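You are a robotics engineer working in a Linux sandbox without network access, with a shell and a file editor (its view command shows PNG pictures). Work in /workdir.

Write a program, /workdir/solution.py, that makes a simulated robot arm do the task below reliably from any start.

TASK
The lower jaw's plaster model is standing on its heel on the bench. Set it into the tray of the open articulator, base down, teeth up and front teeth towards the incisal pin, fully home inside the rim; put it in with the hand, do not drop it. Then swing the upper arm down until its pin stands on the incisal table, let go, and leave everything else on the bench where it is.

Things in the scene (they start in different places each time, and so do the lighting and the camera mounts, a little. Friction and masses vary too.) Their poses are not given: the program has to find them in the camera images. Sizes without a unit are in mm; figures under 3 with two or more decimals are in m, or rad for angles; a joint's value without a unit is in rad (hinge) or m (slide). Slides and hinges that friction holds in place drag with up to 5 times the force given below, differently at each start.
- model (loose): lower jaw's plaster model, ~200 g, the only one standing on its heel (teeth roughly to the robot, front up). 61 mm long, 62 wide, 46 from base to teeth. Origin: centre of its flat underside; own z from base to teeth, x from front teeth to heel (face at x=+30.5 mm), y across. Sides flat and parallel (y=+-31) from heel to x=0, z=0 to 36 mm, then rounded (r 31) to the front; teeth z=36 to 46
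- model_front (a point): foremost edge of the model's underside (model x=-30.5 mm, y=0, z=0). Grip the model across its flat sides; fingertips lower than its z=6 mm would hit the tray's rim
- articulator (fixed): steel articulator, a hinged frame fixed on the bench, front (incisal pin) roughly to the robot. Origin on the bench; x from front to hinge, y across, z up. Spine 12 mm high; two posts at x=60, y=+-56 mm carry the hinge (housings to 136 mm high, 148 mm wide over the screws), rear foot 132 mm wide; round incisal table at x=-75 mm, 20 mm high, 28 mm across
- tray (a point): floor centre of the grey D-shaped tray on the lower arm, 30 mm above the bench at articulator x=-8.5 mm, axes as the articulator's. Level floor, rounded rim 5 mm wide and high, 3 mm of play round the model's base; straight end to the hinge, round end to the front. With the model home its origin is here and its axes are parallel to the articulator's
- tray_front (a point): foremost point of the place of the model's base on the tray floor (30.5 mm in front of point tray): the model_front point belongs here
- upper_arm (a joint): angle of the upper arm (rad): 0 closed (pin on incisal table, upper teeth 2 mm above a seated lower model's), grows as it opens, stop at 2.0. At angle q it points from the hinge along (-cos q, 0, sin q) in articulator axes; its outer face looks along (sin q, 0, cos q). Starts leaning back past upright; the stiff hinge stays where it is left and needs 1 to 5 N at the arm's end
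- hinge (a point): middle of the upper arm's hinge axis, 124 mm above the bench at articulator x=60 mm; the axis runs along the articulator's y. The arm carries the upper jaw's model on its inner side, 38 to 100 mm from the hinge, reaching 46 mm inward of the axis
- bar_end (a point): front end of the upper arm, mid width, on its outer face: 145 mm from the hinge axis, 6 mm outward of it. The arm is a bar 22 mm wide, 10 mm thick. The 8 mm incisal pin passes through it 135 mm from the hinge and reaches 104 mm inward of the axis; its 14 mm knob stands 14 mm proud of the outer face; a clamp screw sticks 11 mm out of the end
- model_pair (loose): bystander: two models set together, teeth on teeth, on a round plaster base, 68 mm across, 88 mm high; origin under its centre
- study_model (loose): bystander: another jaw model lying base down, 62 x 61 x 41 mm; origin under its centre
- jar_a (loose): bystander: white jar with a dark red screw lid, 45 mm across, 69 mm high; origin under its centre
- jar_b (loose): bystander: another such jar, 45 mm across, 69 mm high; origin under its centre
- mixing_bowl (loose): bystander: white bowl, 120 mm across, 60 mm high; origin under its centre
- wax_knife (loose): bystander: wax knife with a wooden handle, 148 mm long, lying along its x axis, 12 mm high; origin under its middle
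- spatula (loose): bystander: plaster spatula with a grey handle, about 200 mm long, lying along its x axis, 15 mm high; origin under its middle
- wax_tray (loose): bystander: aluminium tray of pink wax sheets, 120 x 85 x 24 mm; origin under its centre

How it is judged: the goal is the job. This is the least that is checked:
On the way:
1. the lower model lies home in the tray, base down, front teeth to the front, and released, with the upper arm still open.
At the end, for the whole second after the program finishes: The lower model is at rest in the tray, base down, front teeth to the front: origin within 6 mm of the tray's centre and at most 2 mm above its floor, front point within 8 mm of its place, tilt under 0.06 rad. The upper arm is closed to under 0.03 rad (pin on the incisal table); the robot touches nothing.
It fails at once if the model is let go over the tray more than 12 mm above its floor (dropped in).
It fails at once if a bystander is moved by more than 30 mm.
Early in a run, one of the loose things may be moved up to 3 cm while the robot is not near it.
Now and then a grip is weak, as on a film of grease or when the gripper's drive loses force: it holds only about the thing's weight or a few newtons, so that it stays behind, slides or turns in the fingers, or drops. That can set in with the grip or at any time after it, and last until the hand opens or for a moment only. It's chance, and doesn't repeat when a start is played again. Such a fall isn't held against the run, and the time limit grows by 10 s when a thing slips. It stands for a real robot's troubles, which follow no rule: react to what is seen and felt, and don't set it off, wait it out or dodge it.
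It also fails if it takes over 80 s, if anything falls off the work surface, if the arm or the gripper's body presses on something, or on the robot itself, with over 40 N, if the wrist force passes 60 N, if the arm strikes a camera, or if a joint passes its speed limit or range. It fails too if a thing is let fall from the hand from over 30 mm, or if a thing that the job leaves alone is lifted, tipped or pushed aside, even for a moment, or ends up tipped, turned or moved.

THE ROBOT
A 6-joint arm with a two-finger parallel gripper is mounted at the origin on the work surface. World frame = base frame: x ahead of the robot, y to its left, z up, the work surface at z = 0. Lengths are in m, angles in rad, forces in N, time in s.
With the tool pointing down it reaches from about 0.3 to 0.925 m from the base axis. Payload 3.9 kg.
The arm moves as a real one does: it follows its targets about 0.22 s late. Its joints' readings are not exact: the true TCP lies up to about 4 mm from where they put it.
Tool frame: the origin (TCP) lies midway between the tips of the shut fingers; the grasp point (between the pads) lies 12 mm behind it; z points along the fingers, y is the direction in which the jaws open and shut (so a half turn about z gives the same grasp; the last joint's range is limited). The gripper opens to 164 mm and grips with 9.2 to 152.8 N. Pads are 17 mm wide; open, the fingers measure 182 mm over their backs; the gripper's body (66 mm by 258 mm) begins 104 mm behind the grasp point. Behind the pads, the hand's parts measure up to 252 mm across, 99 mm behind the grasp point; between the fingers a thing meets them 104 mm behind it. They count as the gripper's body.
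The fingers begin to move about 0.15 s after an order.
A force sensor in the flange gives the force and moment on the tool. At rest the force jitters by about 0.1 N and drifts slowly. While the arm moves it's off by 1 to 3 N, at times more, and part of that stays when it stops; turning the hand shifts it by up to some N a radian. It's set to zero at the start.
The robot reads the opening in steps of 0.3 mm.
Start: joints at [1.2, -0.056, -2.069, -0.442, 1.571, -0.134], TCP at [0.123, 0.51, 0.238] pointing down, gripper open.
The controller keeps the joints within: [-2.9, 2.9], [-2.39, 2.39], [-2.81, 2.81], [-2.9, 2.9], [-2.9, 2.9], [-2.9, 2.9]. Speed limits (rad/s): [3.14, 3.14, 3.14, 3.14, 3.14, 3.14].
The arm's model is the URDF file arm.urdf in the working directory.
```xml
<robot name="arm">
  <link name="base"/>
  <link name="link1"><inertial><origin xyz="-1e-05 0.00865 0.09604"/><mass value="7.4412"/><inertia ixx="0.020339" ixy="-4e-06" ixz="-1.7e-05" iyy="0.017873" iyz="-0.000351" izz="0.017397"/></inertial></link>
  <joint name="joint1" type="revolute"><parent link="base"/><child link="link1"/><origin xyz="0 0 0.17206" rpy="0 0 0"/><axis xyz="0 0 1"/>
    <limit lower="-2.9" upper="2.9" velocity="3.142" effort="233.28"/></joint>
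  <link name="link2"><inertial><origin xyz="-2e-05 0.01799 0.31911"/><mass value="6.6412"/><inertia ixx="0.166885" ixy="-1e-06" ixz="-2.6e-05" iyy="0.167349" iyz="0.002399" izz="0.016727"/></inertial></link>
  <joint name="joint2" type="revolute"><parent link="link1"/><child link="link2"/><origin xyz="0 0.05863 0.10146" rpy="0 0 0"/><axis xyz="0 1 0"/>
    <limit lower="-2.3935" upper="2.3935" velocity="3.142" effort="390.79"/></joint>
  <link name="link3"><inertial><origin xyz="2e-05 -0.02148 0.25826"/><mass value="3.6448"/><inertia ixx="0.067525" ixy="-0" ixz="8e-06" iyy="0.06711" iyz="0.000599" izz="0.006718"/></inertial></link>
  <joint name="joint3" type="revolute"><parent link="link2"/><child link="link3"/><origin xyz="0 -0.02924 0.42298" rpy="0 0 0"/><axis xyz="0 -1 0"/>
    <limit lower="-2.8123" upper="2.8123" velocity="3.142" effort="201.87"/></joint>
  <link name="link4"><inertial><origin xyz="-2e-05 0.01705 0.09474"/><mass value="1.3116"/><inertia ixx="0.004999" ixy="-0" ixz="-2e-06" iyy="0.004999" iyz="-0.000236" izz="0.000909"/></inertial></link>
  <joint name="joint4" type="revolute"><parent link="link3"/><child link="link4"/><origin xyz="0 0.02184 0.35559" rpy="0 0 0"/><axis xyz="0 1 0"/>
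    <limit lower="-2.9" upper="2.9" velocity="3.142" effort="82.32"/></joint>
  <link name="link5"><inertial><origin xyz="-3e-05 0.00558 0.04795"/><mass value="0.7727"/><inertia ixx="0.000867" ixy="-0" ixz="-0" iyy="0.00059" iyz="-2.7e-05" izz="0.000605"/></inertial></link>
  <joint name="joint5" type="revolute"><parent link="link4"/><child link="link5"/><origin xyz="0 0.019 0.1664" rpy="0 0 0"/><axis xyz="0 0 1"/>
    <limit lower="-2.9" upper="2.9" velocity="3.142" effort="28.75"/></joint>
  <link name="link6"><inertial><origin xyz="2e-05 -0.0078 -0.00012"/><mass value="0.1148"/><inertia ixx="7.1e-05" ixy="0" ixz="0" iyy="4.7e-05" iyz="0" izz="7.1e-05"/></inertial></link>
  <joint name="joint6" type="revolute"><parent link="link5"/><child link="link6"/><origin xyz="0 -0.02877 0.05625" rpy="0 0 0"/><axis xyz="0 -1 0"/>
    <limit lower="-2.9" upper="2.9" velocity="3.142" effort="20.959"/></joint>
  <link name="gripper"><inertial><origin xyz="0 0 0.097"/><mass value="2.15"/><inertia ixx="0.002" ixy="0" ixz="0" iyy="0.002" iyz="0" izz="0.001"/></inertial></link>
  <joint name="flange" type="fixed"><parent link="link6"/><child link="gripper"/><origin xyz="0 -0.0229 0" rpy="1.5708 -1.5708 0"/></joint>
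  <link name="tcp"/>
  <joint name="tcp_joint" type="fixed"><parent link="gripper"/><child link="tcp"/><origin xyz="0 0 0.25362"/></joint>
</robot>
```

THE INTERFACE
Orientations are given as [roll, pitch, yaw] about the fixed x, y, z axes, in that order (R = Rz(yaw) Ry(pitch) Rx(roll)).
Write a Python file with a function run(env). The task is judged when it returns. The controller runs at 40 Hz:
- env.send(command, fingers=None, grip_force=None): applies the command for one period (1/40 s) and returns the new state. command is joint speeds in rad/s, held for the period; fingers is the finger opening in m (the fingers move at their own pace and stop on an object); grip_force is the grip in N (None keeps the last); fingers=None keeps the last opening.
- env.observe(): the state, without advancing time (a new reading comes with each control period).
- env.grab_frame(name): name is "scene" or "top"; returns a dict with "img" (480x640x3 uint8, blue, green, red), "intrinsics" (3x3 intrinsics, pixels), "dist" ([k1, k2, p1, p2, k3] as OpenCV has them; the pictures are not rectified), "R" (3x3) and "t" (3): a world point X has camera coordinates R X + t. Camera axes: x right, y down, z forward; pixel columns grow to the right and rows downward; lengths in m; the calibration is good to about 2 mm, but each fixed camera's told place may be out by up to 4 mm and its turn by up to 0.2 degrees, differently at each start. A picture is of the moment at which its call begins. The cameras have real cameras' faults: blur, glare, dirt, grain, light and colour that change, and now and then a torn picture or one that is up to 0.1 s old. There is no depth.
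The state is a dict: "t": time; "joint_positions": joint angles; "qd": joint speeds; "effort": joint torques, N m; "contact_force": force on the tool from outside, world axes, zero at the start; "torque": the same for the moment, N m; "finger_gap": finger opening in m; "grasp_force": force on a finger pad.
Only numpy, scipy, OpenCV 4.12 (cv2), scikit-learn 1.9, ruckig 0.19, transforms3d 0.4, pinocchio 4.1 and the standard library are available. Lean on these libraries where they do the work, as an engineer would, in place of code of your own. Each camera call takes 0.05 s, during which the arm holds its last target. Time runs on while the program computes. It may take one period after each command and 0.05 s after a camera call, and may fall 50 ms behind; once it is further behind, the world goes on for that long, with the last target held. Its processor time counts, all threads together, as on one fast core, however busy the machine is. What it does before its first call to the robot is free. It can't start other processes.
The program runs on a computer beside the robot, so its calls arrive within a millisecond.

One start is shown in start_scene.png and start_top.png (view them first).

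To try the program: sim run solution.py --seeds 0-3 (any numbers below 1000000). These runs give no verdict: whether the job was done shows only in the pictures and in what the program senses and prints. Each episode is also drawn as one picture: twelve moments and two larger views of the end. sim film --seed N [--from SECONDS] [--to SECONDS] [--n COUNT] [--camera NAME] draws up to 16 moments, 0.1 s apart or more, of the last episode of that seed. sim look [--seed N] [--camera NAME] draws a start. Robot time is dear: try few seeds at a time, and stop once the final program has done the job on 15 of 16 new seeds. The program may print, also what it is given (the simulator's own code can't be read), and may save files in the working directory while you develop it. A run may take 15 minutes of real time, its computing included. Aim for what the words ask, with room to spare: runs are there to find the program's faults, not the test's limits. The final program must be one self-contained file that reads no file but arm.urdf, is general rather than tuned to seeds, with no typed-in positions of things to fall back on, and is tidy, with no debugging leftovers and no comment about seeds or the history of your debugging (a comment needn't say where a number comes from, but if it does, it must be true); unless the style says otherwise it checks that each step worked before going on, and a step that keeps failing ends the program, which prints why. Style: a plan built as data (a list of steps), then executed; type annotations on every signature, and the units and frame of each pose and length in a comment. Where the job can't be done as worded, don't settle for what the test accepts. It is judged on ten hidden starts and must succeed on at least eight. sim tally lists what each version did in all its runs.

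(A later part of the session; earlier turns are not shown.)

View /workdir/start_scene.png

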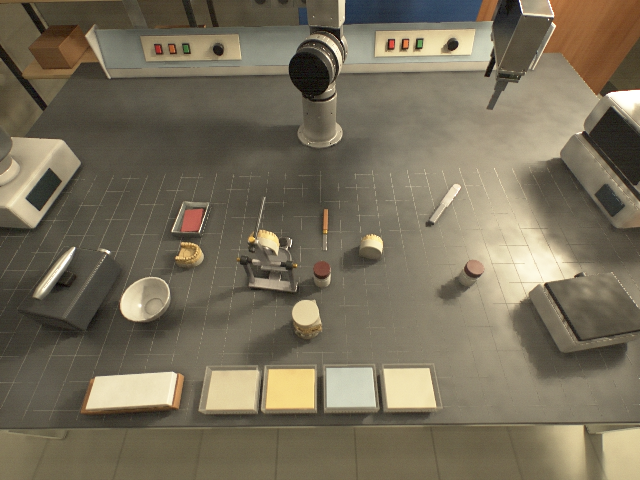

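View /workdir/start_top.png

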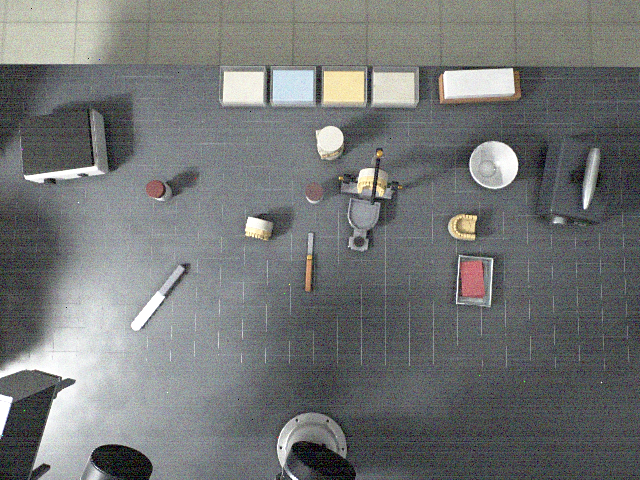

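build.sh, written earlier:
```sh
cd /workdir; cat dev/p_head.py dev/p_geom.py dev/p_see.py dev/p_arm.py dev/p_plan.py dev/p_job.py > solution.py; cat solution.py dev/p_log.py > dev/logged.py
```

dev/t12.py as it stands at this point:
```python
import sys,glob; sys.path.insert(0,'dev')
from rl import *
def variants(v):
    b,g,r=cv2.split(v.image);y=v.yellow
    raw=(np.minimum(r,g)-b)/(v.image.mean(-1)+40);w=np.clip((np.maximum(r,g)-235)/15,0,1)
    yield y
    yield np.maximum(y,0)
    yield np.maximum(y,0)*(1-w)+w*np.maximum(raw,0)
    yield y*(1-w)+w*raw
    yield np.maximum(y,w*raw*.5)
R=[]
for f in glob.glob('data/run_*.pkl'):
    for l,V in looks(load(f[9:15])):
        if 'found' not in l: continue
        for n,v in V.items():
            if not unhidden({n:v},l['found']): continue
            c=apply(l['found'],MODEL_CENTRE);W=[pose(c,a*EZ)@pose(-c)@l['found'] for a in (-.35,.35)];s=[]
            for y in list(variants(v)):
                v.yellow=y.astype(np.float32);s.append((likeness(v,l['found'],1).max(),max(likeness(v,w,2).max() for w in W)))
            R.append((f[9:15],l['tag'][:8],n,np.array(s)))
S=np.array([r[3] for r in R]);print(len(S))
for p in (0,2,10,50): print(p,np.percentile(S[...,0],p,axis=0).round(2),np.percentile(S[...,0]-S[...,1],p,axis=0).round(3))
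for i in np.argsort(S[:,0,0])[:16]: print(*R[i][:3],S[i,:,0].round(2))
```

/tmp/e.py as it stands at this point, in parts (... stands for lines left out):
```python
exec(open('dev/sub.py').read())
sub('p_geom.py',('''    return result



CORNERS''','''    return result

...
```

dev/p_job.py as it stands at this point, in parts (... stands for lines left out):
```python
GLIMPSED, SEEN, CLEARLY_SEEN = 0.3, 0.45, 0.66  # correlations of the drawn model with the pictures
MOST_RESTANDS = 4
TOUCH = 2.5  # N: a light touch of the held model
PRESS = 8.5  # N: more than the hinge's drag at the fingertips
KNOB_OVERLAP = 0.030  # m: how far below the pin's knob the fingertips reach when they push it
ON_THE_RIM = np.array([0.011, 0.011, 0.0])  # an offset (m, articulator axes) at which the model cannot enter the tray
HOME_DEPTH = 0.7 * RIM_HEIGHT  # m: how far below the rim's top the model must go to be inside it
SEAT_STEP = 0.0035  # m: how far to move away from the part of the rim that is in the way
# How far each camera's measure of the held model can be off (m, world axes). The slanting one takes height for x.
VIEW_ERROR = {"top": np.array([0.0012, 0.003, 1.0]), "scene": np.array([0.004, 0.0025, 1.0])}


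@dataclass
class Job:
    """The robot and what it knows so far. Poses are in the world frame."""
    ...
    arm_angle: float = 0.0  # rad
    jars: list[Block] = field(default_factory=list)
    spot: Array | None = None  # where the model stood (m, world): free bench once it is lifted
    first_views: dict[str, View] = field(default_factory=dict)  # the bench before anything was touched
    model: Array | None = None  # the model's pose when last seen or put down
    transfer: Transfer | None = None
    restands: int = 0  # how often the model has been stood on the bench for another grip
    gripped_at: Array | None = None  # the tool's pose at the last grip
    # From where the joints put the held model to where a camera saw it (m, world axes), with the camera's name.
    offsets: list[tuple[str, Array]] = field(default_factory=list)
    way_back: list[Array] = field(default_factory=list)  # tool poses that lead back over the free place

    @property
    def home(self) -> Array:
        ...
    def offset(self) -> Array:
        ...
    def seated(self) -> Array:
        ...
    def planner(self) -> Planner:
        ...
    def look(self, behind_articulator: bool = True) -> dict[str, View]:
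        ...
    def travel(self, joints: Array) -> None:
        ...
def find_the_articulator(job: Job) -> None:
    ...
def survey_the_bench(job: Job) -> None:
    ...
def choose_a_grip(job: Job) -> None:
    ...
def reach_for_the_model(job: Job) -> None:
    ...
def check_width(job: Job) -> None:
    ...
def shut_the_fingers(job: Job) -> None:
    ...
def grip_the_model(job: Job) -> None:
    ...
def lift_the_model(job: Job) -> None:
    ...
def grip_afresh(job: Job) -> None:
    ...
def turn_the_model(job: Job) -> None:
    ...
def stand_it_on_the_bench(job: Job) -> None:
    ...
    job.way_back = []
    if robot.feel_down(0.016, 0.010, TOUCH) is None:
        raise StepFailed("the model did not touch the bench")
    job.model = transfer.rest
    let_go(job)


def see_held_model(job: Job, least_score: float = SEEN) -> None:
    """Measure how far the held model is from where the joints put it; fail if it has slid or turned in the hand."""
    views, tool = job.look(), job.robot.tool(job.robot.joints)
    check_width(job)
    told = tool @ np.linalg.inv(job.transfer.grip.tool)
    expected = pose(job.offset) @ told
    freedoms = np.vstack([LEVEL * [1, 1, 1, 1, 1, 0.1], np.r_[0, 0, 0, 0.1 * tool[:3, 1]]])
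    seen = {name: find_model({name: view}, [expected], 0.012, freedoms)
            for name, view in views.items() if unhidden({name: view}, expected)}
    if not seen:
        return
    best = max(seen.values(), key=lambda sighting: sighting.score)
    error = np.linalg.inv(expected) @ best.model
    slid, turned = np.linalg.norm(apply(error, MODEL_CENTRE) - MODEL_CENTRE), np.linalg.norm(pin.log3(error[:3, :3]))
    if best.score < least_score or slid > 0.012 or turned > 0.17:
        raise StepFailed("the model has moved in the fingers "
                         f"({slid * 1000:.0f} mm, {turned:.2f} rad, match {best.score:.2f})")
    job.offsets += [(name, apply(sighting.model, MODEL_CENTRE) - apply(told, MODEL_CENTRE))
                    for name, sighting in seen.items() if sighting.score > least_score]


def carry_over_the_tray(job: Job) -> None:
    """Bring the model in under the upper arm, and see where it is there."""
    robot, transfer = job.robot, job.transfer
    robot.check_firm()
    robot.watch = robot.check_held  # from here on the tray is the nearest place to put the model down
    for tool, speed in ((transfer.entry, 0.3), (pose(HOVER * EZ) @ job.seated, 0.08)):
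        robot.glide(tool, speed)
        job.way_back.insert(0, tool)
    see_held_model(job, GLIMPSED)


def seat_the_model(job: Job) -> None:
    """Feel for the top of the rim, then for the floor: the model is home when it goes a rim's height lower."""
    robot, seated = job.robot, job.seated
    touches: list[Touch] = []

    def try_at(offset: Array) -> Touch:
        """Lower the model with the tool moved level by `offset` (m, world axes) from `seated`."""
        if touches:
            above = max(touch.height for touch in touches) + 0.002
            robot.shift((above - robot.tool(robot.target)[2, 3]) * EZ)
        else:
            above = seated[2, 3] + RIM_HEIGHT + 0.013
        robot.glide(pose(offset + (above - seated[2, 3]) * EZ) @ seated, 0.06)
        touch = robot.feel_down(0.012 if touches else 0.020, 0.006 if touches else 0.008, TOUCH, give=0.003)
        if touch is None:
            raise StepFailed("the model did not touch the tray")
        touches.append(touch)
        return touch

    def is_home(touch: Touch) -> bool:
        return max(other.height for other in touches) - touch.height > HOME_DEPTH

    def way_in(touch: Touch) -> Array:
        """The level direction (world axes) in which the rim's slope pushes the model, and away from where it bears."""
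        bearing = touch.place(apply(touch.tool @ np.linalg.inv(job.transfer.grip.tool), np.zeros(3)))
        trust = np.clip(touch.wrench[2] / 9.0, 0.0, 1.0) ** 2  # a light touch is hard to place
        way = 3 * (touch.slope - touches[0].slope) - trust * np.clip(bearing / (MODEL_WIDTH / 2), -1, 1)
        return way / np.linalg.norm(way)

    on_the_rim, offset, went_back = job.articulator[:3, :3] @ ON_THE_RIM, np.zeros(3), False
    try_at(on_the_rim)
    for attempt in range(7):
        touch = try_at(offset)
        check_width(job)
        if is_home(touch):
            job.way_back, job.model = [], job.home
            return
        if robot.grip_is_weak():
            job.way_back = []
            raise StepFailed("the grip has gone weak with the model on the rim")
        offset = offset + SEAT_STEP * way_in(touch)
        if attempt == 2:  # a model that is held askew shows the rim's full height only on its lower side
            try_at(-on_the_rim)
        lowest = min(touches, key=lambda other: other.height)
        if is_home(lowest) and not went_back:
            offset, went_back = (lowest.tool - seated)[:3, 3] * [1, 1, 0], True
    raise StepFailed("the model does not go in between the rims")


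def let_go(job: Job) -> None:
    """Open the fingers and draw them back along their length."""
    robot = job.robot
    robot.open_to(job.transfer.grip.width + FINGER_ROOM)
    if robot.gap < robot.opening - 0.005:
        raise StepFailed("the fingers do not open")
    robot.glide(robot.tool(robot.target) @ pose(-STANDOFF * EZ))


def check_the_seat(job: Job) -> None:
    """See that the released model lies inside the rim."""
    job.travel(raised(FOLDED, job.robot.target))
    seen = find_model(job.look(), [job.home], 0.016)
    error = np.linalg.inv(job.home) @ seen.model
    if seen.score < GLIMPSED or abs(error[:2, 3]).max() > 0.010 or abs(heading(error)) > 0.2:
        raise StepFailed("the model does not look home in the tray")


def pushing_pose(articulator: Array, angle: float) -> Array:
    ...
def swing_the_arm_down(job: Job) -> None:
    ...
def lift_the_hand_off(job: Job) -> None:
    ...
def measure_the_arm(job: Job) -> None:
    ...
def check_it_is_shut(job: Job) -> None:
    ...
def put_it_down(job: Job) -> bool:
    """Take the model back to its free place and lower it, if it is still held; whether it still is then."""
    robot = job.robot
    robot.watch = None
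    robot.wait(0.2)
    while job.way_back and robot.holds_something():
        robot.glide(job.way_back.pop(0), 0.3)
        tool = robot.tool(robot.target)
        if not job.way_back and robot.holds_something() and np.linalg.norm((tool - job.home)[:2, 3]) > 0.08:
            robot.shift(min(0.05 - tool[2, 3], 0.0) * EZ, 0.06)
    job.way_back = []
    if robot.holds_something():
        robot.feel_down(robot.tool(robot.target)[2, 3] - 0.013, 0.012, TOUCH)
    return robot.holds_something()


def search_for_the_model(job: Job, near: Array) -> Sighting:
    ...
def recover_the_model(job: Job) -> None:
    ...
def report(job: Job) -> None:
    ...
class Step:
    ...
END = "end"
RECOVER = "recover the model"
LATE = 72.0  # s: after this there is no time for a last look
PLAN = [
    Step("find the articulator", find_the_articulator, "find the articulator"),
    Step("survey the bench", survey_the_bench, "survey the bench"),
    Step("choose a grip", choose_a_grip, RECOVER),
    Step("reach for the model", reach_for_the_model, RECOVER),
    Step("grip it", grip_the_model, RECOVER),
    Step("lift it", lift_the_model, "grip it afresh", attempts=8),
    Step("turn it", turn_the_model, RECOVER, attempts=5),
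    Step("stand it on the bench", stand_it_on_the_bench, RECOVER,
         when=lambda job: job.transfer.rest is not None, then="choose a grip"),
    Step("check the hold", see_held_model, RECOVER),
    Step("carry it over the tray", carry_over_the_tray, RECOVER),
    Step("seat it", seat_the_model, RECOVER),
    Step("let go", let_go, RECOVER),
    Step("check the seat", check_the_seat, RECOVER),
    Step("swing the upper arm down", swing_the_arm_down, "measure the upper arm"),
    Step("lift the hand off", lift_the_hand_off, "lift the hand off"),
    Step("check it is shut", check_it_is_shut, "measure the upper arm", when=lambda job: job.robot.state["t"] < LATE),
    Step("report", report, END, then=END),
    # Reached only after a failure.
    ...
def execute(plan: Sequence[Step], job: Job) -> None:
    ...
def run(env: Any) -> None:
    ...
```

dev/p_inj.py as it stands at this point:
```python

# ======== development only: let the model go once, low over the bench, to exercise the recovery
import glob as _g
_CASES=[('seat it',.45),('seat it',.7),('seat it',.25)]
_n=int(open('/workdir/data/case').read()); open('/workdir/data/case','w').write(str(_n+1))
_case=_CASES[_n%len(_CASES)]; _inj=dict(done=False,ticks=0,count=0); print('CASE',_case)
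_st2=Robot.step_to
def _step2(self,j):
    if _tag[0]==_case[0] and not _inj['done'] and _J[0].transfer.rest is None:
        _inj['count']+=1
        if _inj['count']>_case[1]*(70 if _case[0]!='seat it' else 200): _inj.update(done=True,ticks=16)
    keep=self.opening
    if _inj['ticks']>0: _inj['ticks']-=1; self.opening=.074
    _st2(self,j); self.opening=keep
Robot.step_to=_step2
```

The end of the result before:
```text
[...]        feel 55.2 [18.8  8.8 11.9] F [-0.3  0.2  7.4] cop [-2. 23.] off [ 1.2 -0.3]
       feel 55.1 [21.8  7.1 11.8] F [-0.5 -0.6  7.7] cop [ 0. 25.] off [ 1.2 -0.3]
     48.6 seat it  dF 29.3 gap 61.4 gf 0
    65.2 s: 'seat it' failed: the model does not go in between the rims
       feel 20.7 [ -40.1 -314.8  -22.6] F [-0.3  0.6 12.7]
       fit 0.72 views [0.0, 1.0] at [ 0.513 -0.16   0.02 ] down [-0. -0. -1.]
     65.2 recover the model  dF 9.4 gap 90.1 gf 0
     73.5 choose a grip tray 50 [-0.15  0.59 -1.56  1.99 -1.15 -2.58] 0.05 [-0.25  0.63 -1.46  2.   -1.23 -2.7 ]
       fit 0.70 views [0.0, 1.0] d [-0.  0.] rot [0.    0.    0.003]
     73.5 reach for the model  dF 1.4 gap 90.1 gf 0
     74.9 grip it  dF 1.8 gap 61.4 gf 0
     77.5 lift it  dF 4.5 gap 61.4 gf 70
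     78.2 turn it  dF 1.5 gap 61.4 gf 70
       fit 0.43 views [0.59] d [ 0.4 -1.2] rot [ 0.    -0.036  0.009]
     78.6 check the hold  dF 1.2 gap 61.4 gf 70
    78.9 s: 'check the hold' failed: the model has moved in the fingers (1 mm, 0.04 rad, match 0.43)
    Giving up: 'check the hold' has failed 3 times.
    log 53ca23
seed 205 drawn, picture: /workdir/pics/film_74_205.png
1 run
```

```bash
cd /workdir && cat dev/rl.py && python3 dev/rl.py hold,carry 53ca23
```

View /tmp/z.png

```text
import sys,pickle; sys.path.insert(0,'/workdir')
from solution import *
np.set_printoptions(suppress=True,linewidth=200,legacy='1.25')
SEED=dict(zip(range(12),'af592e 8521d0 652196 f9ba2d 5bf2fb ea48b8 2b5254 e3c1b2 40e2d3 5e87fb 6bb19f 94136f'.split()))
def load(h): return pickle.load(open(f'/workdir/data/run_{SEED[int(h)] if len(str(h))<3 else h}.pkl','rb'))
def mk(l):
    f=dict(l['frames'][0]);im=cv2.imdecode(f['img'],1);f['img']=cv2.copyMakeBorder(im,60,80,130,120,cv2.BORDER_REFLECT)
    return View([f]*3,l['shift'],[Block(*c) for c in l['covers']])
def looks(d):
    K=d['looks']
    for a,b in zip(K[::2],K[1::2]): yield b,dict(top=mk(a),scene=mk(b))
def overlay(v,T,s=5):
    c=patch_corner(v,T); im=cv2.resize(crop(v.image,c),None,fx=s,fy=s,interpolation=cv2.INTER_CUBIC).clip(0,255).astype(np.uint8)
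    lab=cv2.resize(draw_model(v,T,c),None,fx=s,fy=s,interpolation=cv2.INTER_CUBIC).argmax(-1).astype(np.uint8)
    m=cv2.resize(crop(v.open,c),None,fx=s,fy=s,interpolation=cv2.INTER_NEAREST)
    im[(lab!=np.roll(lab,1,0))|(lab!=np.roll(lab,1,1))]=(0,0,255); im[...,0][m<.5]=200; return im
def sheet(O,n=3):
    O=O+[O[0]*0]*(-len(O)%n); cv2.imwrite('/tmp/z.png',np.vstack([np.hstack(O[i:i+n]) for i in range(0,len(O),n)]))
if __name__=='__main__':
    O=[]
    for h in sys.argv[2:]:
        for l,V in looks(load(h)):
            if 'found' in l and any(k in l['tag'] for k in sys.argv[1].split(',')):
                o=np.hstack([overlay(v,l['found']) for v in V.values()]);cv2.putText(o,h+' '+l['tag'],(3,14),0,.5,(0,255,0));O.append(o)
    sheet(O)
```

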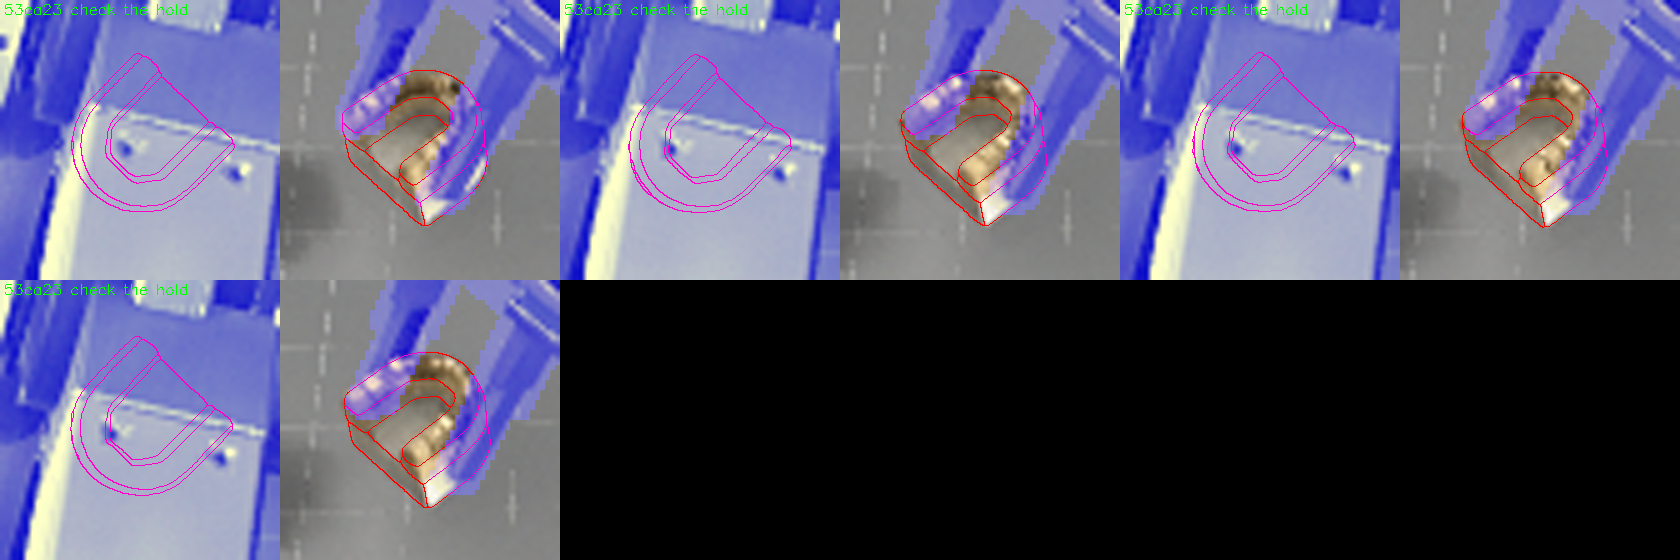

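```bash
cd /workdir && cat > dev/t13.py <<'EOF'
import sys,glob,os,time;sys.path.insert(0,'dev')
from rl import *
def judge(V,exp,fr):
    seen={n:find_model({n:v},[exp],.012,fr) for n,v in V.items() if unhidden({n:v},exp)}
    if not seen: return None
    n=max(seen,key=lambda n:seen[n].score);b=seen[n]
    r=find_model({n:V[n]},[exp@pose(MODEL_CENTRE,a*EY)@pose(-MODEL_CENTRE) for a in(-1.2,-.8,-.4,.4,.8,1.2)],.012,fr)
    def e(s):
        E=np.linalg.inv(exp)@s.model;return round(np.linalg.norm(apply(E,MODEL_CENTRE)-MODEL_CENTRE)*1e3),round(np.linalg.norm(pin.log3(E[:3,:3])),2)
    return n[0],round(b.score,2),*e(b),'|',round(r.score,2),*e(r)
for f in sorted(glob.glob('data/run_*.pkl'),key=os.path.getmtime)[-16:]:
    try: d=pickle.load(open(f,'rb'));LL=[(l,V) for l,V in looks(d) if 'guesses' in l and ('hold' in l['tag'] or 'carry' in l['tag'])][:2]
    except Exception as e: continue
    for l,V in LL:
        exp=l['guesses'][0];fr=l['freedoms']
        print(f[-10:-4],l['tag'][:5],*[str(judge(V,exp@pose(MODEL_CENTRE,a*EY)@pose(-MODEL_CENTRE),fr)).replace("'",'').ljust(42) for a in(0,.35,-.7,.7)])
EOF
OMP_NUM_THREADS=1 python3 dev/t13.py
```

```text
40e2d3 check (t, 0.76, 6, 0.03, |, 0.71, 5, 0.41)       (s, 0.7, 4, 0.01, |, 0.71, 3, 0.41)        (s, 0.67, 9, 0.03, |, 0.73, 2, 0.77)       (s, 0.66, 7, 0.0, |, 0.73, 3, 0.46)       
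40e2d3 carry (t, 0.61, 2, 0.01, |, 0.61, 7, 0.32)       (t, 0.62, 7, 0.05, |, 0.6, 2, 0.4)         (t, 0.49, 8, 0.01, |, 0.62, 3, 0.78)       (t, 0.46, 9, 0.0, |, 0.63, 6, 0.45)       
bf8280 check (s, 0.85, 1, 0.04, |, 0.85, 2, 0.38)       (s, 0.82, 1, 0.16, |, 0.86, 2, 0.78)       (s, 0.83, 4, 0.06, |, 0.85, 2, 0.43)       (s, 0.7, 2, 0.07, |, 0.85, 3, 1.17)       
bf8280 carry (t, 0.71, 7, 0.04, |, 0.68, 10, 0.4)       (t, 0.7, 9, 0.01, |, 0.71, 7, 0.43)        (t, 0.61, 11, 0.02, |, 0.71, 6, 0.76)      (t, 0.58, 9, 0.03, |, 0.7, 7, 0.78)       
5e87fb check (s, 0.79, 4, 0.06, |, 0.75, 1, 0.44)       (s, 0.75, 2, 0.13, |, 0.79, 5, 0.34)       (s, 0.73, 3, 0.02, |, 0.78, 2, 0.83)       (s, 0.64, 3, 0.06, |, 0.77, 3, 0.75)      
5e87fb carry (t, 0.57, 4, 0.03, |, 0.54, 8, 1.23)       (t, 0.43, 3, 0.01, |, 0.57, 4, 0.36)       (t, 0.46, 8, 0.02, |, 0.56, 4, 0.77)       (t, 0.36, 9, 0.02, |, 0.56, 4, 0.73)      
94136f check (s, 0.8, 3, 0.0, |, 0.77, 8, 0.42)         (s, 0.79, 7, 0.02, |, 0.78, 2, 0.41)       (s, 0.72, 8, 0.05, |, 0.8, 4, 0.79)        (s, 0.73, 7, 0.04, |, 0.8, 6, 0.38)       
94136f carry (t, 0.44, 1, 0.05, |, 0.51, 7, 0.37)       (t, 0.43, 3, 0.05, |, 0.5, 15, 0.39)       (t, 0.38, 6, 0.02, |, 0.48, 3, 0.42)       (t, 0.34, 11, 0.01, |, 0.45, 0, 0.79)     
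6bb19f check (s, 0.54, 6, 0.02, |, 0.53, 7, 0.33)       (s, 0.49, 6, 0.02, |, 0.55, 7, 0.39)       (s, 0.42, 15, 0.02, |, 0.54, 7, 0.45)      (s, 0.43, 7, 0.04, |, 0.55, 7, 0.79)      
2c8a77 check (s, 0.77, 0, 0.07, |, 0.74, 1, 0.38)       (s, 0.74, 2, 0.09, |, 0.76, 1, 0.4)        (s, 0.69, 5, 0.05, |, 0.77, 1, 0.84)       (s, 0.62, 2, 0.05, |, 0.76, 0, 0.76)      
2c8a77 carry (t, 0.73, 6, 0.02, |, 0.68, 10, 1.31)      (t, 0.65, 5, 0.05, |, 0.73, 6, 0.39)       (t, 0.61, 11, 0.01, |, 0.72, 6, 0.76)      (t, 0.49, 9, 0.02, |, 0.73, 7, 0.79)      
b807cb check (s, 0.79, 3, 0.02, |, 0.77, 8, 0.39)       (s, 0.77, 8, 0.02, |, 0.78, 3, 0.36)       (s, 0.76, 6, 0.05, |, 0.79, 3, 0.77)       (s, 0.74, 7, 0.03, |, 0.78, 8, 0.36)      
3654b8 check (s, 0.68, 6, 0.01, |, 0.68, 6, 0.26)       (s, 0.68, 6, 0.13, |, 0.69, 6, 0.37)       (s, 0.61, 11, 0.03, |, 0.68, 6, 0.76)      (s, 0.61, 4, 0.06, |, 0.68, 6, 0.55)      
9d4b5d check (s, 0.51, 2, 0.02, |, 0.51, 2, 0.36)       (s, 0.51, 2, 0.04, |, 0.5, 3, 0.39)        (s, 0.46, 6, 0.02, |, 0.51, 0, 0.8)        (s, 0.44, 4, 0.01, |, 0.51, 1, 0.45)      
e167a6 check (s, 0.76, 4, 0.01, |, 0.77, 6, 0.41)       (s, 0.78, 6, 0.02, |, 0.75, 4, 0.39)       (s, 0.68, 11, 0.02, |, 0.77, 3, 0.74)      (s, 0.73, 8, 0.03, |, 0.78, 5, 0.44)      
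e167a6 carry (t, 0.68, 2, 0.01, |, 0.63, 7, 0.3)        (t, 0.64, 6, 0.08, |, 0.68, 2, 0.39)       (t, 0.53, 7, 0.04, |, 0.68, 2, 0.48)       (t, 0.54, 9, 0.06, |, 0.68, 2, 0.79)      
88c1ab check (t, 0.69, 5, 0.01, |, 0.67, 4, 0.38)       (t, 0.64, 5, 0.05, |, 0.7, 4, 0.39)        (t, 0.59, 7, 0.01, |, 0.71, 3, 0.46)       (s, 0.59, 6, 0.03, |, 0.58, 3, 0.72)      
88c1ab carry (t, 0.76, 7, 0.03, |, 0.7, 5, 0.37)        (t, 0.7, 5, 0.01, |, 0.76, 7, 0.39)        (t, 0.64, 11, 0.05, |, 0.76, 6, 0.72)      (t, 0.63, 7, 0.06, |, 0.76, 7, 0.81)      
bd1174 check (t, 0.66, 6, 0.04, |, 0.62, 5, 0.38)       (s, 0.61, 4, 0.01, |, 0.61, 7, 0.41)       (s, 0.58, 11, 0.08, |, 0.62, 6, 1.18)      (s, 0.52, 9, 0.03, |, 0.61, 7, 0.82)      
bd1174 carry (t, 0.56, 1, 0.01, |, 0.51, 1, 0.39)       (t, 0.52, 1, 0.01, |, 0.57, 2, 0.39)       (t, 0.47, 8, 0.04, |, 0.56, 1, 0.75)       (t, 0.38, 6, 0.0, |, 0.56, 2, 0.77)       
b5cc0d check (s, 0.74, 7, 0.05, |, 0.66, 9, 0.34)       (s, 0.69, 8, 0.07, |, 0.73, 7, 0.33)       (s, 0.62, 8, 0.1, |, 0.73, 7, 0.8)         (s, 0.6, 7, 0.0, |, 0.73, 7, 0.72)        
b5cc0d carry (t, 0.72, 2, 0.05, |, 0.69, 7, 0.39)       (t, 0.67, 0, 0.05, |, 0.72, 3, 0.43)       (t, 0.65, 9, 0.02, |, 0.71, 2, 0.73)       (t, 0.56, 7, 0.05, |, 0.72, 3, 0.8)       
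1e3faa check (s, 0.67, 6, 0.01, |, 0.65, 8, 0.36)       (s, 0.65, 8, 0.05, |, 0.66, 5, 0.41)       (s, 0.56, 10, 0.04, |, 0.67, 7, 0.81)      (s, 0.62, 9, 0.02, |, 0.66, 3, 0.44)      
1e3faa carry (t, 0.69, 3, 0.06, |, 0.64, 5, 0.4)        (t, 0.64, 4, 0.01, |, 0.69, 3, 0.4)        (t, 0.61, 7, 0.03, |, 0.67, 3, 0.8)        (t, 0.51, 5, 0.01, |, 0.68, 3, 0.78)      
f2bfdf check (s, 0.79, 4, 0.0, |, 0.76, 3, 0.38)        (s, 0.77, 3, 0.02, |, 0.78, 5, 0.38)       (s, 0.69, 12, 0.0, |, 0.8, 4, 0.75)        (s, 0.67, 3, 0.03, |, 0.79, 3, 0.43)      
f2bfdf carry (t, 0.67, 3, 0.04, |, 0.61, 3, 0.33)       (t, 0.59, 8, 0.03, |, 0.67, 3, 0.41)       (t, 0.43, 4, 0.04, |, 0.66, 4, 0.76)       (t, 0.48, 11, 0.02, |, 0.67, 3, 0.8)      
53ca23 check (s, 0.36, 5, 0.04, |, 0.35, 13, 0.8)       (s, 0.34, 7, 0.01, |, 0.35, 6, 0.77)       (s, 0.36, 11, 0.03, |, 0.36, 5, 0.71)      (s, 0.28, 7, 0.02, |, 0.35, 7, 1.17)      
53ca23 check (s, 0.45, 1, 0.02, |, 0.46, 2, 0.38)       (s, 0.47, 2, 0.02, |, 0.44, 1, 0.41)       (s, 0.33, 5, 0.01, |, 0.45, 1, 0.72)       (s, 0.4, 5, 0.02, |, 0.47, 1, 0.42)
```

```bash
cd /workdir && cat > dev/t14.py <<'EOF'
import sys,glob,os,time;sys.path.insert(0,'dev')
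from rl import *
for f in sorted(glob.glob('data/run_*.pkl'),key=os.path.getmtime):
    try: d=pickle.load(open(f,'rb'));LL=[(l,V) for l,V in looks(d) if 'check the seat' in l['tag']]
    except Exception as e: continue
    for l,V in LL:
        H=d['A']@pose(TRAY);out=[]
        for o in ([0,0,0],[.008,0,0],[-.008,0,0],[0,.008,0]):
            s=find_model(V,[H@pose(o)],.016);E=np.linalg.inv(H)@s.model;out.append((round(s.score,2),*(E[:2,3]*1e3).round(1),round(heading(E),2)))
        print(f[-10:-4],len(unhidden(V,H)),*out)
EOF
OMP_NUM_THREADS=1 python3 dev/t14.py
```

```text
652196 1 (0.71, -0.6, -0.4, 0.0) (0.71, -0.6, -0.4, 0.01) (0.71, -0.5, -0.4, 0.0) (0.71, -0.7, -0.3, 0.01)
f9ba2d 1 (0.62, -1.6, 1.1, -0.08) (0.63, -1.5, 0.9, -0.07) (0.63, -1.5, 0.8, -0.06) (0.62, -1.4, 1.0, -0.07)
2b5254 1 (0.61, 0.9, 1.3, -0.01) (0.61, 0.9, 1.2, -0.01) (0.62, 0.9, 1.1, -0.0) (0.62, 0.9, 1.1, -0.0)
ea48b8 1 (0.63, 1.0, 1.2, -0.01) (0.63, 1.0, 1.2, -0.02) (0.63, 1.0, 1.2, -0.02) (0.63, 1.0, 1.2, -0.02)
5bf2fb 1 (0.65, 0.7, 0.8, 0.01) (0.65, 0.7, 0.9, 0.0) (0.65, 0.7, 0.9, 0.0) (0.65, 0.7, 0.8, 0.0)
e3c1b2 1 (0.64, 0.4, 1.5, -0.01) (0.64, 0.5, 1.3, 0.01) (0.64, 0.4, 1.4, 0.0) (0.64, 0.4, 1.4, -0.0)
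40e2d3 1 (0.72, -0.1, 2.2, -0.03) (0.72, -0.1, 2.2, -0.03) (0.72, -0.0, 2.1, -0.02) (0.72, 0.1, 2.1, -0.02)
bf8280 1 (0.74, 0.2, 3.6, 0.05) (0.74, -0.4, 3.8, 0.03) (0.74, 0.7, 3.2, 0.06) (0.74, 0.6, 3.2, 0.07)
5e87fb 1 (0.48, 0.1, 4.8, -0.09) (0.48, 0.1, 4.7, -0.09) (0.48, 0.1, 4.7, -0.09) (0.48, 0.1, 4.8, -0.09)
94136f 1 (0.49, 3.8, -9.9, 0.03) (0.49, 3.9, -10.0, 0.03) (0.49, 3.8, -10.0, -0.0) (0.53, 3.4, -6.8, 0.08)
6bb19f 1 (0.66, -1.3, 3.1, -0.04) (0.66, -1.7, 2.9, -0.02) (0.66, -1.2, 3.1, -0.04) (0.66, -1.4, 3.1, -0.03)
2c8a77 1 (0.75, 1.4, 2.7, -0.0) (0.75, 1.4, 2.7, -0.0) (0.75, 1.3, 2.7, -0.01) (0.75, 1.3, 2.7, -0.0)
b807cb 1 (0.74, 0.6, 2.9, 0.02) (0.74, 1.0, 3.4, -0.01) (0.74, 1.1, 3.4, -0.0) (0.74, 0.7, 3.3, -0.0)
3654b8 1 (0.68, 0.3, 2.7, -0.04) (0.68, 0.3, 2.7, -0.05) (0.68, 0.3, 2.8, -0.05) (0.68, 0.3, 2.7, -0.05)
9d4b5d 1 (0.61, -2.8, 2.8, 0.02) (0.61, -3.1, 2.9, 0.01) (0.61, -2.7, 2.7, 0.02) (0.61, -2.5, 3.0, 0.01)
e167a6 1 (0.7, -1.1, 4.2, -0.05) (0.7, -1.5, 3.9, -0.03) (0.7, -1.4, 4.0, -0.03) (0.7, -1.1, 4.2, -0.05)
88c1ab 1 (0.75, 0.7, 3.6, -0.02) (0.75, 0.7, 3.6, -0.01) (0.75, 0.7, 3.6, -0.01) (0.75, 0.7, 3.6, -0.01)
bd1174 1 (0.76, -0.6, 2.5, 0.0) (0.76, -0.7, 2.5, 0.0) (0.76, -0.7, 2.6, 0.0) (0.76, -0.7, 2.6, 0.0)
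b5cc0d 1 (0.77, -0.7, 2.0, 0.0) (0.77, -0.7, 2.1, -0.0) (0.77, -0.8, 2.1, -0.0) (0.77, -0.7, 2.0, 0.0)
1e3faa 1 (0.72, -0.6, 1.1, -0.02) (0.72, -0.6, 1.1, -0.02) (0.72, -0.6, 1.1, -0.02) (0.72, -0.6, 1.2, -0.02)
f2bfdf 1 (0.7, -1.3, 1.6, -0.03) (0.7, -1.5, 1.6, -0.03) (0.7, -1.4, 1.6, -0.03) (0.7, -1.6, 1.7, -0.03)
```

```bash
cd /workdir && cat > /tmp/e.py <<'EOF'
exec(open('dev/sub.py').read())
between('p_job.py','def see_held_model','def carry_over','''def see_held_model(job: Job) -> None:
    """Measure how far the held model is from where the joints put it; fail if it has slid or turned in the hand."""
    views, tool = job.look(), job.robot.tool(job.robot.joints)
    check_width(job)
    told = tool @ np.linalg.inv(job.transfer.grip.tool)
    expected = pose(job.offset) @ told
    freedoms = np.vstack([LEVEL * [1, 1, 1, 1, 1, 0.1], np.r_[0, 0, 0, 0.1 * tool[:3, 1]]])
    seen = {name: sighting for name, view in views.items()
            if (sighting := find_model({name: view}, [expected], 0.012, freedoms)).score > GLIMPSED}
    if not seen:  # the hand hides it from both cameras
        return
    clearest = max(seen, key=lambda name: seen[name].score)
    tipped = [expected @ pose(MODEL_CENTRE, angle * EY) @ pose(-MODEL_CENTRE) for angle in (-1.0, -0.5, 0.5, 1.0)]
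    if find_model({clearest: views[clearest]}, tipped, 0.012, freedoms).score > seen[clearest].score + 0.09:
        raise StepFailed("the model has turned in the fingers")
    if np.linalg.norm(apply(seen[clearest].model, MODEL_CENTRE) - apply(expected, MODEL_CENTRE)) > 0.012:
        raise StepFailed("the model has slid in the fingers")
    job.offsets += [(name, apply(sighting.model, MODEL_CENTRE) - apply(told, MODEL_CENTRE))
                    for name, sighting in seen.items()]


''')
sub('p_job.py',('see_held_model(job, GLIMPSED)','see_held_model(job)'))
between('p_job.py','def seat_the_model','    def is_home','''def seat_the_model(job: Job) -> None:
    """Feel for the top of the rim, then for the floor: the model is home when it goes a rim's height lower."""
    robot, seated = job.robot, job.seated
    touches: list[Touch] = []

    def try_at(offset: Array, clearance: float, speed: float) -> Touch:
        """Lower the model at `speed` (m/s), with the tool moved level by `offset` (m, world axes) from `seated`.

        It gets there `clearance` (m) above the highest touch so far.
        """
        above = clearance + max((touch.height for touch in touches), default=seated[2, 3] + RIM_HEIGHT)
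        if touches:
            robot.shift((above - robot.tool(robot.target)[2, 3]) * EZ)
        robot.glide(pose(offset + (above - seated[2, 3]) * EZ) @ seated, 0.06)
        touch = robot.feel_down(clearance + 0.009, speed, TOUCH, give=0.003)
        if touch is None:
            raise StepFailed("the model did not touch the tray")
        touches.append(touch)
        return touch

''')
between('p_job.py','    on_the_rim, offset, went_back','def let_go','''    on_the_rim, offset, went_back = job.articulator[:3, :3] @ ON_THE_RIM, np.zeros(3), False
    try_at(on_the_rim, 0.013, 0.008)
    tries: list[Touch] = []
    while len(tries) < 7:
        tries.append(try_at(offset, 0.002, 0.006))
        check_width(job)
        if is_home(tries[-1]):
            job.way_back, job.model, job.seatings = [], job.home, job.seatings + 1
            return
        robot.check_firm()
        offset = offset + SEAT_STEP * way_in(tries[-1])
        if len(tries) == 3:  # the model may have slipped since the first touch, or be held askew
            try_at(-on_the_rim, RIM_HEIGHT + 0.002, 0.008)
        lowest = min(tries, key=lambda touch: touch.height)
        if is_home(lowest) and not went_back:
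            offset, went_back = (lowest.tool - seated)[:3, 3] * [1, 1, 0], True
    raise StepFailed("the model does not go in between the rims")


''')
sub('p_job.py',('''    gripped_at: Array''','''    seatings: int = 0  # how often it has been felt to go home
    gripped_at: Array'''),
('''    if seen.score < GLIMPSED or abs(error[:2, 3]).max() > 0.010 or abs(heading(error)) > 0.2:
''','''    limits = SEAT_IN_VIEW * job.seatings  # each seating by touch weighs against the cameras' coarser measure
    if seen.score < GLIMPSED or np.any(abs(np.r_[error[:2, 3], heading(error)]) > limits):
'''),
('''# How far each camera's''','''SEAT_IN_VIEW = np.array([0.006, 0.010, 0.2])  # how far off a seated model may look (m, m, rad; tray x, y and yaw)
# How far each camera's'''),
('''    """Take the model back to its free place and lower it, if it is still held; whether it still is then."""
    robot = job.robot
    robot.watch = None
    robot.wait(0.2)
''','''    """Take the model back to its free place and lower it, if it is still held; whether it still is then.

    A weak grip over the tray puts it down right there.
    """
    robot = job.robot
    robot.watch = None
    robot.wait(0.2)
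    if robot.grip_is_weak() and np.linalg.norm((robot.tool(robot.target) - job.home)[:2, 3]) < 0.04:
        job.way_back = []
'''))
EOF
python3 /tmp/e.py && sh dev/build.sh && cat > dev/p_inj.py <<'EOF'

# ======== development only: least grip force from some touch of the seating until the hand opens, to exercise the recovery
_CASES=[1,2,1]
_n=int(open('/workdir/data/case').read()); open('/workdir/data/case','w').write(str(_n+1))
_case=_CASES[_n%len(_CASES)]; _inj=dict(count=0); print('CASE',_case)
_fd2=Robot.feel_down
def _feel2(self,*a,**k):
    r=_fd2(self,*a,**k)
    if _tag[0]=='seat it':
        _inj['count']+=1
        if _inj['count']==_case: _J[0].way_back=[]; raise StepFailed('INJECTED')
    return r
Robot.feel_down=_feel2
EOF
echo 0 > data/case; cat dev/logged.py dev/p_inj.py > dev/inj.py; sim run dev/inj.py --seeds 205 | cut -c1-170 && sim run dev/inj.py --seeds 206 | cut -c1-170
```

```text
seed 205: ran (66.77 s, 2.37 s of it while the program computed)
  peaks (forces smoothed over 0.04 s; joint_speed as a share of its limit): {'wrist_N': 23.39, 'joint_speed': 0.7}
  printed:
    CASE 1
       fit 0.79 views [1.0, 1.0] at [ 0.549 -0.184  0.028] down [ 1. -0. -0.]
      0.2 survey the bench (array([0.603, 0.14 ]), -0.15, 'q', 1.815, 3) dF 0.8 gap 164.0 gf 0
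      1.3 choose a grip tray 50 [-0.67  0.4  -1.89  1.6  -1.91 -0.3 ] 0.05 [-0.28  0.66 -1.41  2.02 -1.23 -2.71]
       fit 0.78 views [1.0, 1.0] d [-8.1 18. ] rot [ 0.014 -0.    -0.   ]
       fit 0.78 views [1.0, 1.0] d [-0. -0.] rot [-0.003  0.     0.   ]
      1.3 reach for the model  dF 6.7 gap 90.1 gf 0
      8.1 grip it  dF 2.6 gap 61.7 gf 0
     10.6 lift it  dF 5.0 gap 61.7 gf 70
     11.2 turn it  dF 3.0 gap 61.7 gf 70
       fit 0.00 views [0.89] d [-510.1  157.7] rot [-0.001  0.002  0.799]
       fit 0.36 views [0.54] d [0.4 4.8] rot [-0.    -0.028 -0.002]
       fit 0.36 views [0.66] at [ 0.527 -0.166  0.08 ] down [-0.9 -0.  -0.5]
     13.0 check the hold  dF 1.3 gap 61.7 gf 70
       fit 0.00 views [1.0] d [-594.5 -140.7] rot [-0.     0.001  0.149]
       fit 0.00 views [1.0] d [-594.5 -140.7] rot [-0.     0.001  0.149]
     13.5 carry it over the tray  dF 2.9 gap 61.7 gf 70
       feel 53.2 [11.5 11.2  9.8] F [-4.6 -0.2 12.7] cop [16.  6.] off [0.4 4.8]
     16.8 seat it  dF 13.6 gap 61.7 gf 70
    19.4 s: 'seat it' failed: INJECTED
       feel 53.0 [11.5 11.2  9.7] F [-4.9  0.1 11.1]
       fit 0.72 views [0.42, 0.0] at [0.599 0.147 0.053] down [-0. -0. -1.]
       fit 0.47 views [1.0, 0.1] d [ -4.7 -14.8] rot [0.    0.    0.048]
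     19.4 recover the model  dF 13.2 gap 90.1 gf 0
     21.8 choose a grip tray 50 [ 0.29  0.63 -1.34  2.1  -1.3  -2.8 ] 0.024 [ 0.23  0.76 -1.22  2.07 -1.33 -2.85]
       fit 0.76 views [0.52, 0.0] d [-0.  0.] rot [0. 0. 0.]
     21.8 reach for the model  dF 1.5 gap 90.1 gf 0
     23.3 grip it  dF 1.6 gap 61.7 gf 0
     25.9 lift it  dF 1.7 gap 62.0 gf 15
    26.0 s: 'lift it' failed: the grip has gone weak
     26.0 grip it afresh  dF 2.2 gap 61.4 gf 0
     27.2 lift it  dF 3.8 gap 61.4 gf 70
     27.7 turn it  dF 1.0 gap 61.4 gf 70
       fit 0.00 views [1.0] d [-595.6 -146.1] rot [-0.     0.001  0.148]
       fit 0.00 views [1.0] d [-595.6 -146.1] rot [-0.     0.001  0.148]
     27.9 check the hold  dF 1.2 gap 62.0 gf 12
     28.2 carry it over the tray
    28.2 s: 'carry it over the tray' failed: the grip has gone weak
       feel 47.9 [0.4 5.  4.6] F [-2.5  0.4 13.1]
       fit 0.73 views [0.43, 0.0] at [0.598 0.144 0.064] down [-0.  1. -0.]
       fit 0.40 views [1.0, 0.11] d [ -5.3 -12.1] rot [ 0.    -0.115  0.   ]
     28.2 recover the model  dF 13.9 gap 90.1 gf 0
     32.6 choose a grip tray 50 [ 0.29  0.63 -1.34  2.1  -1.3  -2.8 ] 0.024 [ 0.23  0.76 -1.22  2.07 -1.33 -2.85]
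    32.6 s: 'choose a grip' failed: no grip that leads to the tray is within reach and clear of the other things
       fit 0.73 views [0.98, 0.01] at [0.598 0.144 0.053] down [-0. -0. -1.]
       fit 0.47 views [1.0, 0.1] d [ -2.8 -12.8] rot [0.    0.    0.109]
     32.6 recover the model  dF 3.1 gap 90.1 gf 0
     36.1 choose a grip tray 50 [ 0.3   0.63 -1.33  2.11 -1.27 -2.77] 0.024 [ 0.23  0.76 -1.22  2.07 -1.33 -2.85]
       fit 0.78 views [0.72, 0.01] d [0.5 0. ] rot [ 0.    -0.    -0.012]
     36.1 reach for the model  dF 3.5 gap 90.1 gf 0
     38.4 grip it  dF 2.8 gap 61.7 gf 0
     40.9 lift it  dF 4.4 gap 61.7 gf 70
     41.4 turn it  dF 1.0 gap 61.7 gf 70
       fit 0.00 views [1.0] d [-595.4 -145.4] rot [-0.     0.001  0.15 ]
       fit 0.00 views [1.0] d [-595.4 -145.4] rot [-0.     0.001  0.15 ]
     41.8 check the hold  dF 0.9 gap 61.7 gf 70
       fit 0.00 views [1.0] d [-594.9 -141. ] rot [-0.     0.001  0.149]
       fit 0.00 views [1.0] d [-594.9 -141. ] rot [-0.     0.001  0.149]
     42.1 carry it over the tray  dF 1.0 gap 61.7 gf 70
       feel 51.3 [11.5 11.2  8. ] F [-4.   0.4 11.6] cop [14. 10.] off [0.4 4.8]
       feel 46.3 [0.4 0.7 3. ] F [-0.9  0.3 10.8] cop [26. 14.] off [0.4 4.8]
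     43.0 seat it  dF 12.2 gap 61.7 gf 70
     48.4 let go  dF 10.6 gap 90.1 gf 0
       fit 0.72 views [1.0, 0.03] d [-0.  0.] rot [0.    0.    0.018]
     49.7 check the seat  dF 3.7 gap 90.1 gf 0
       feel 132.1 [-36.8   5.5  88.8] F [-14.7  -4.4  14.4]
     51.3 swing the upper arm down  dF 24.9 gap 0.6 gf 0
     63.5 check it is shut (array([0.603, 0.14 ]), -0.15, 'q', 0.045, 3) dF 4.9 gap 0.6 gf 0
    65.2 s: the model is in the tray and the articulator is shut.
    log 53ca23
seed 205 drawn, picture: /workdir/pics/film_75_205.png
1 run
seed 206: ran (56.71 s, 2.01 s of it while the program computed)
  peaks (forces smoothed over 0.04 s; joint_speed as a share of its limit): {'wrist_N': 24.75, 'joint_speed': 0.7}
  printed:
    CASE 2
       fit 0.81 views [1.0, 1.0] at [ 0.581 -0.194  0.028] down [ 1. -0. -0.]
      0.2 survey the bench (array([0.598, 0.152]), -0.08, 'q', 1.795, 3) dF 1.0 gap 164.0 gf 0
      1.3 choose a grip tray 30 [-0.68  0.86 -1.05  2.44 -1.96  2.36] 0.05 [-0.71  0.5  -1.8   1.47 -2.11 -0.35]
       fit 0.80 views [1.0, 1.0] d [20.2  3.8] rot [ 0.003 -0.    -0.   ]
       fit 0.82 views [1.0, 1.0] d [-0.  0.] rot [ 0.006  0.    -0.   ]
       fit 0.80 views [1.0, 1.0] d [-0.1  0. ] rot [ 0.002  0.    -0.   ]
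      1.3 reach for the model  dF 5.9 gap 90.1 gf 0
     10.3 grip it  dF 2.5 gap 61.7 gf 0
     12.7 lift it  dF 5.9 gap 61.7 gf 70
     13.4 turn it  dF 4.0 gap 61.7 gf 70
       fit 0.77 views [0.8] d [-5.9  6.9] rot [ 0.    -0.034  0.002]
       fit 0.71 views [0.81] d [0.4 5. ] rot [-0.    -0.035 -0.002]
       fit 0.68 views [0.79] at [ 0.543 -0.169  0.08 ] down [ 0.5 -0.  -0.9]
     15.3 check the hold  dF 1.5 gap 61.7 gf 70
       fit 0.67 views [0.51] d [-2.7 -3.3] rot [-0.    -0.012 -0.001]
       fit 0.00 views [1.0] d [-589.5 -152.3] rot [-0.     0.001  0.083]
       fit 0.60 views [0.39] at [0.583 0.151 0.075] down [ 0.4 -0.  -0.9]
     15.8 carry it over the tray  dF 3.9 gap 61.7 gf 70
       feel 57.3 [11.7 11.2 10.8] F [-2.   0.2  9. ] cop [ 20. -21.] off [-6.7  4.8]
       feel 52.5 [0.7 0.5 6. ] F [-3.   1.6  9.5] cop [ 36. -25.] off [-6.7  4.8]
     19.1 seat it  dF 10.7 gap 61.7 gf 70
    24.5 s: 'seat it' failed: INJECTED
       feel 52.3 [1.1 0.6 5.8] F [-2.5  0.   8. ]
       fit 0.73 views [0.99, 0.05] at [0.593 0.151 0.053] down [-0. -0. -1.]
       fit 0.44 views [1.0, 0.11] d [-3.  -7.1] rot [0.    0.    0.049]
     24.5 recover the model  dF 9.6 gap 90.1 gf 0
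     26.9 choose a grip tray 30 [ 0.37  0.4  -1.87  1.44 -1.18  0.24] 0.024 [ 0.28  0.54 -1.71  1.45 -1.26  0.19]
       fit 0.73 views [0.99, 0.05] d [-0.  0.] rot [ 0.    -0.    -0.001]
     26.9 reach for the model  dF 1.2 gap 90.1 gf 0
     28.2 grip it  dF 13.4 gap 61.7 gf 0
     31.0 lift it  dF 7.5 gap 61.7 gf 70
     31.5 turn it  dF 1.6 gap 61.7 gf 70
       fit 0.68 views [0.47] d [-0.7 -1.4] rot [-0.    -0.009 -0.002]
       fit 0.00 views [1.0] d [-583.8 -156.7] rot [-0.     0.001  0.084]
       fit 0.62 views [0.43] at [0.582 0.154 0.075] down [-0.5 -0.  -0.9]
     31.8 check the hold  dF 1.1 gap 61.7 gf 70
       fit 0.62 views [0.49] d [-0.6 -1.9] rot [0.    0.003 0.002]
       fit 0.00 views [1.0] d [-589.5 -152.6] rot [-0.001  0.002  0.084]
       fit 0.57 views [0.38] at [0.585 0.153 0.075] down [ 0.5 -0.  -0.9]
     32.1 carry it over the tray  dF 1.7 gap 61.7 gf 70
       feel 57.4 [11.6 11.2 10.9] F [-3.  -0.1  8.9] cop [-3. 23.] off [-7.1  4.1]
       feel 52.7 [0.7 0.2 6.2] F [-2.2 -1.2  8.5] cop [-23.  -8.] off [-7.1  4.1]
     33.2 seat it  dF 10.2 gap 61.7 gf 18
     38.5 let go  dF 9.1 gap 90.1 gf 0
       fit 0.73 views [0.99, 0.04] d [ 0.4 -0.5] rot [ 0.    -0.    -0.011]
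     39.7 check the seat  dF 5.3 gap 90.1 gf 0
       feel 132.1 [-46.4   4.   85.6] F [-16.1  -4.1  15.6]
     41.2 swing the upper arm down  dF 25.6 gap 0.6 gf 0
     53.5 check it is shut (array([0.598, 0.152]), -0.08, 'q', 0.03, 3) dF 5.2 gap 0.6 gf 0
    55.1 s: the model is in the tray and the articulator is shut.
    log 389483
seed 206 drawn, picture: /workdir/pics/film_76_206.png
1 run
```

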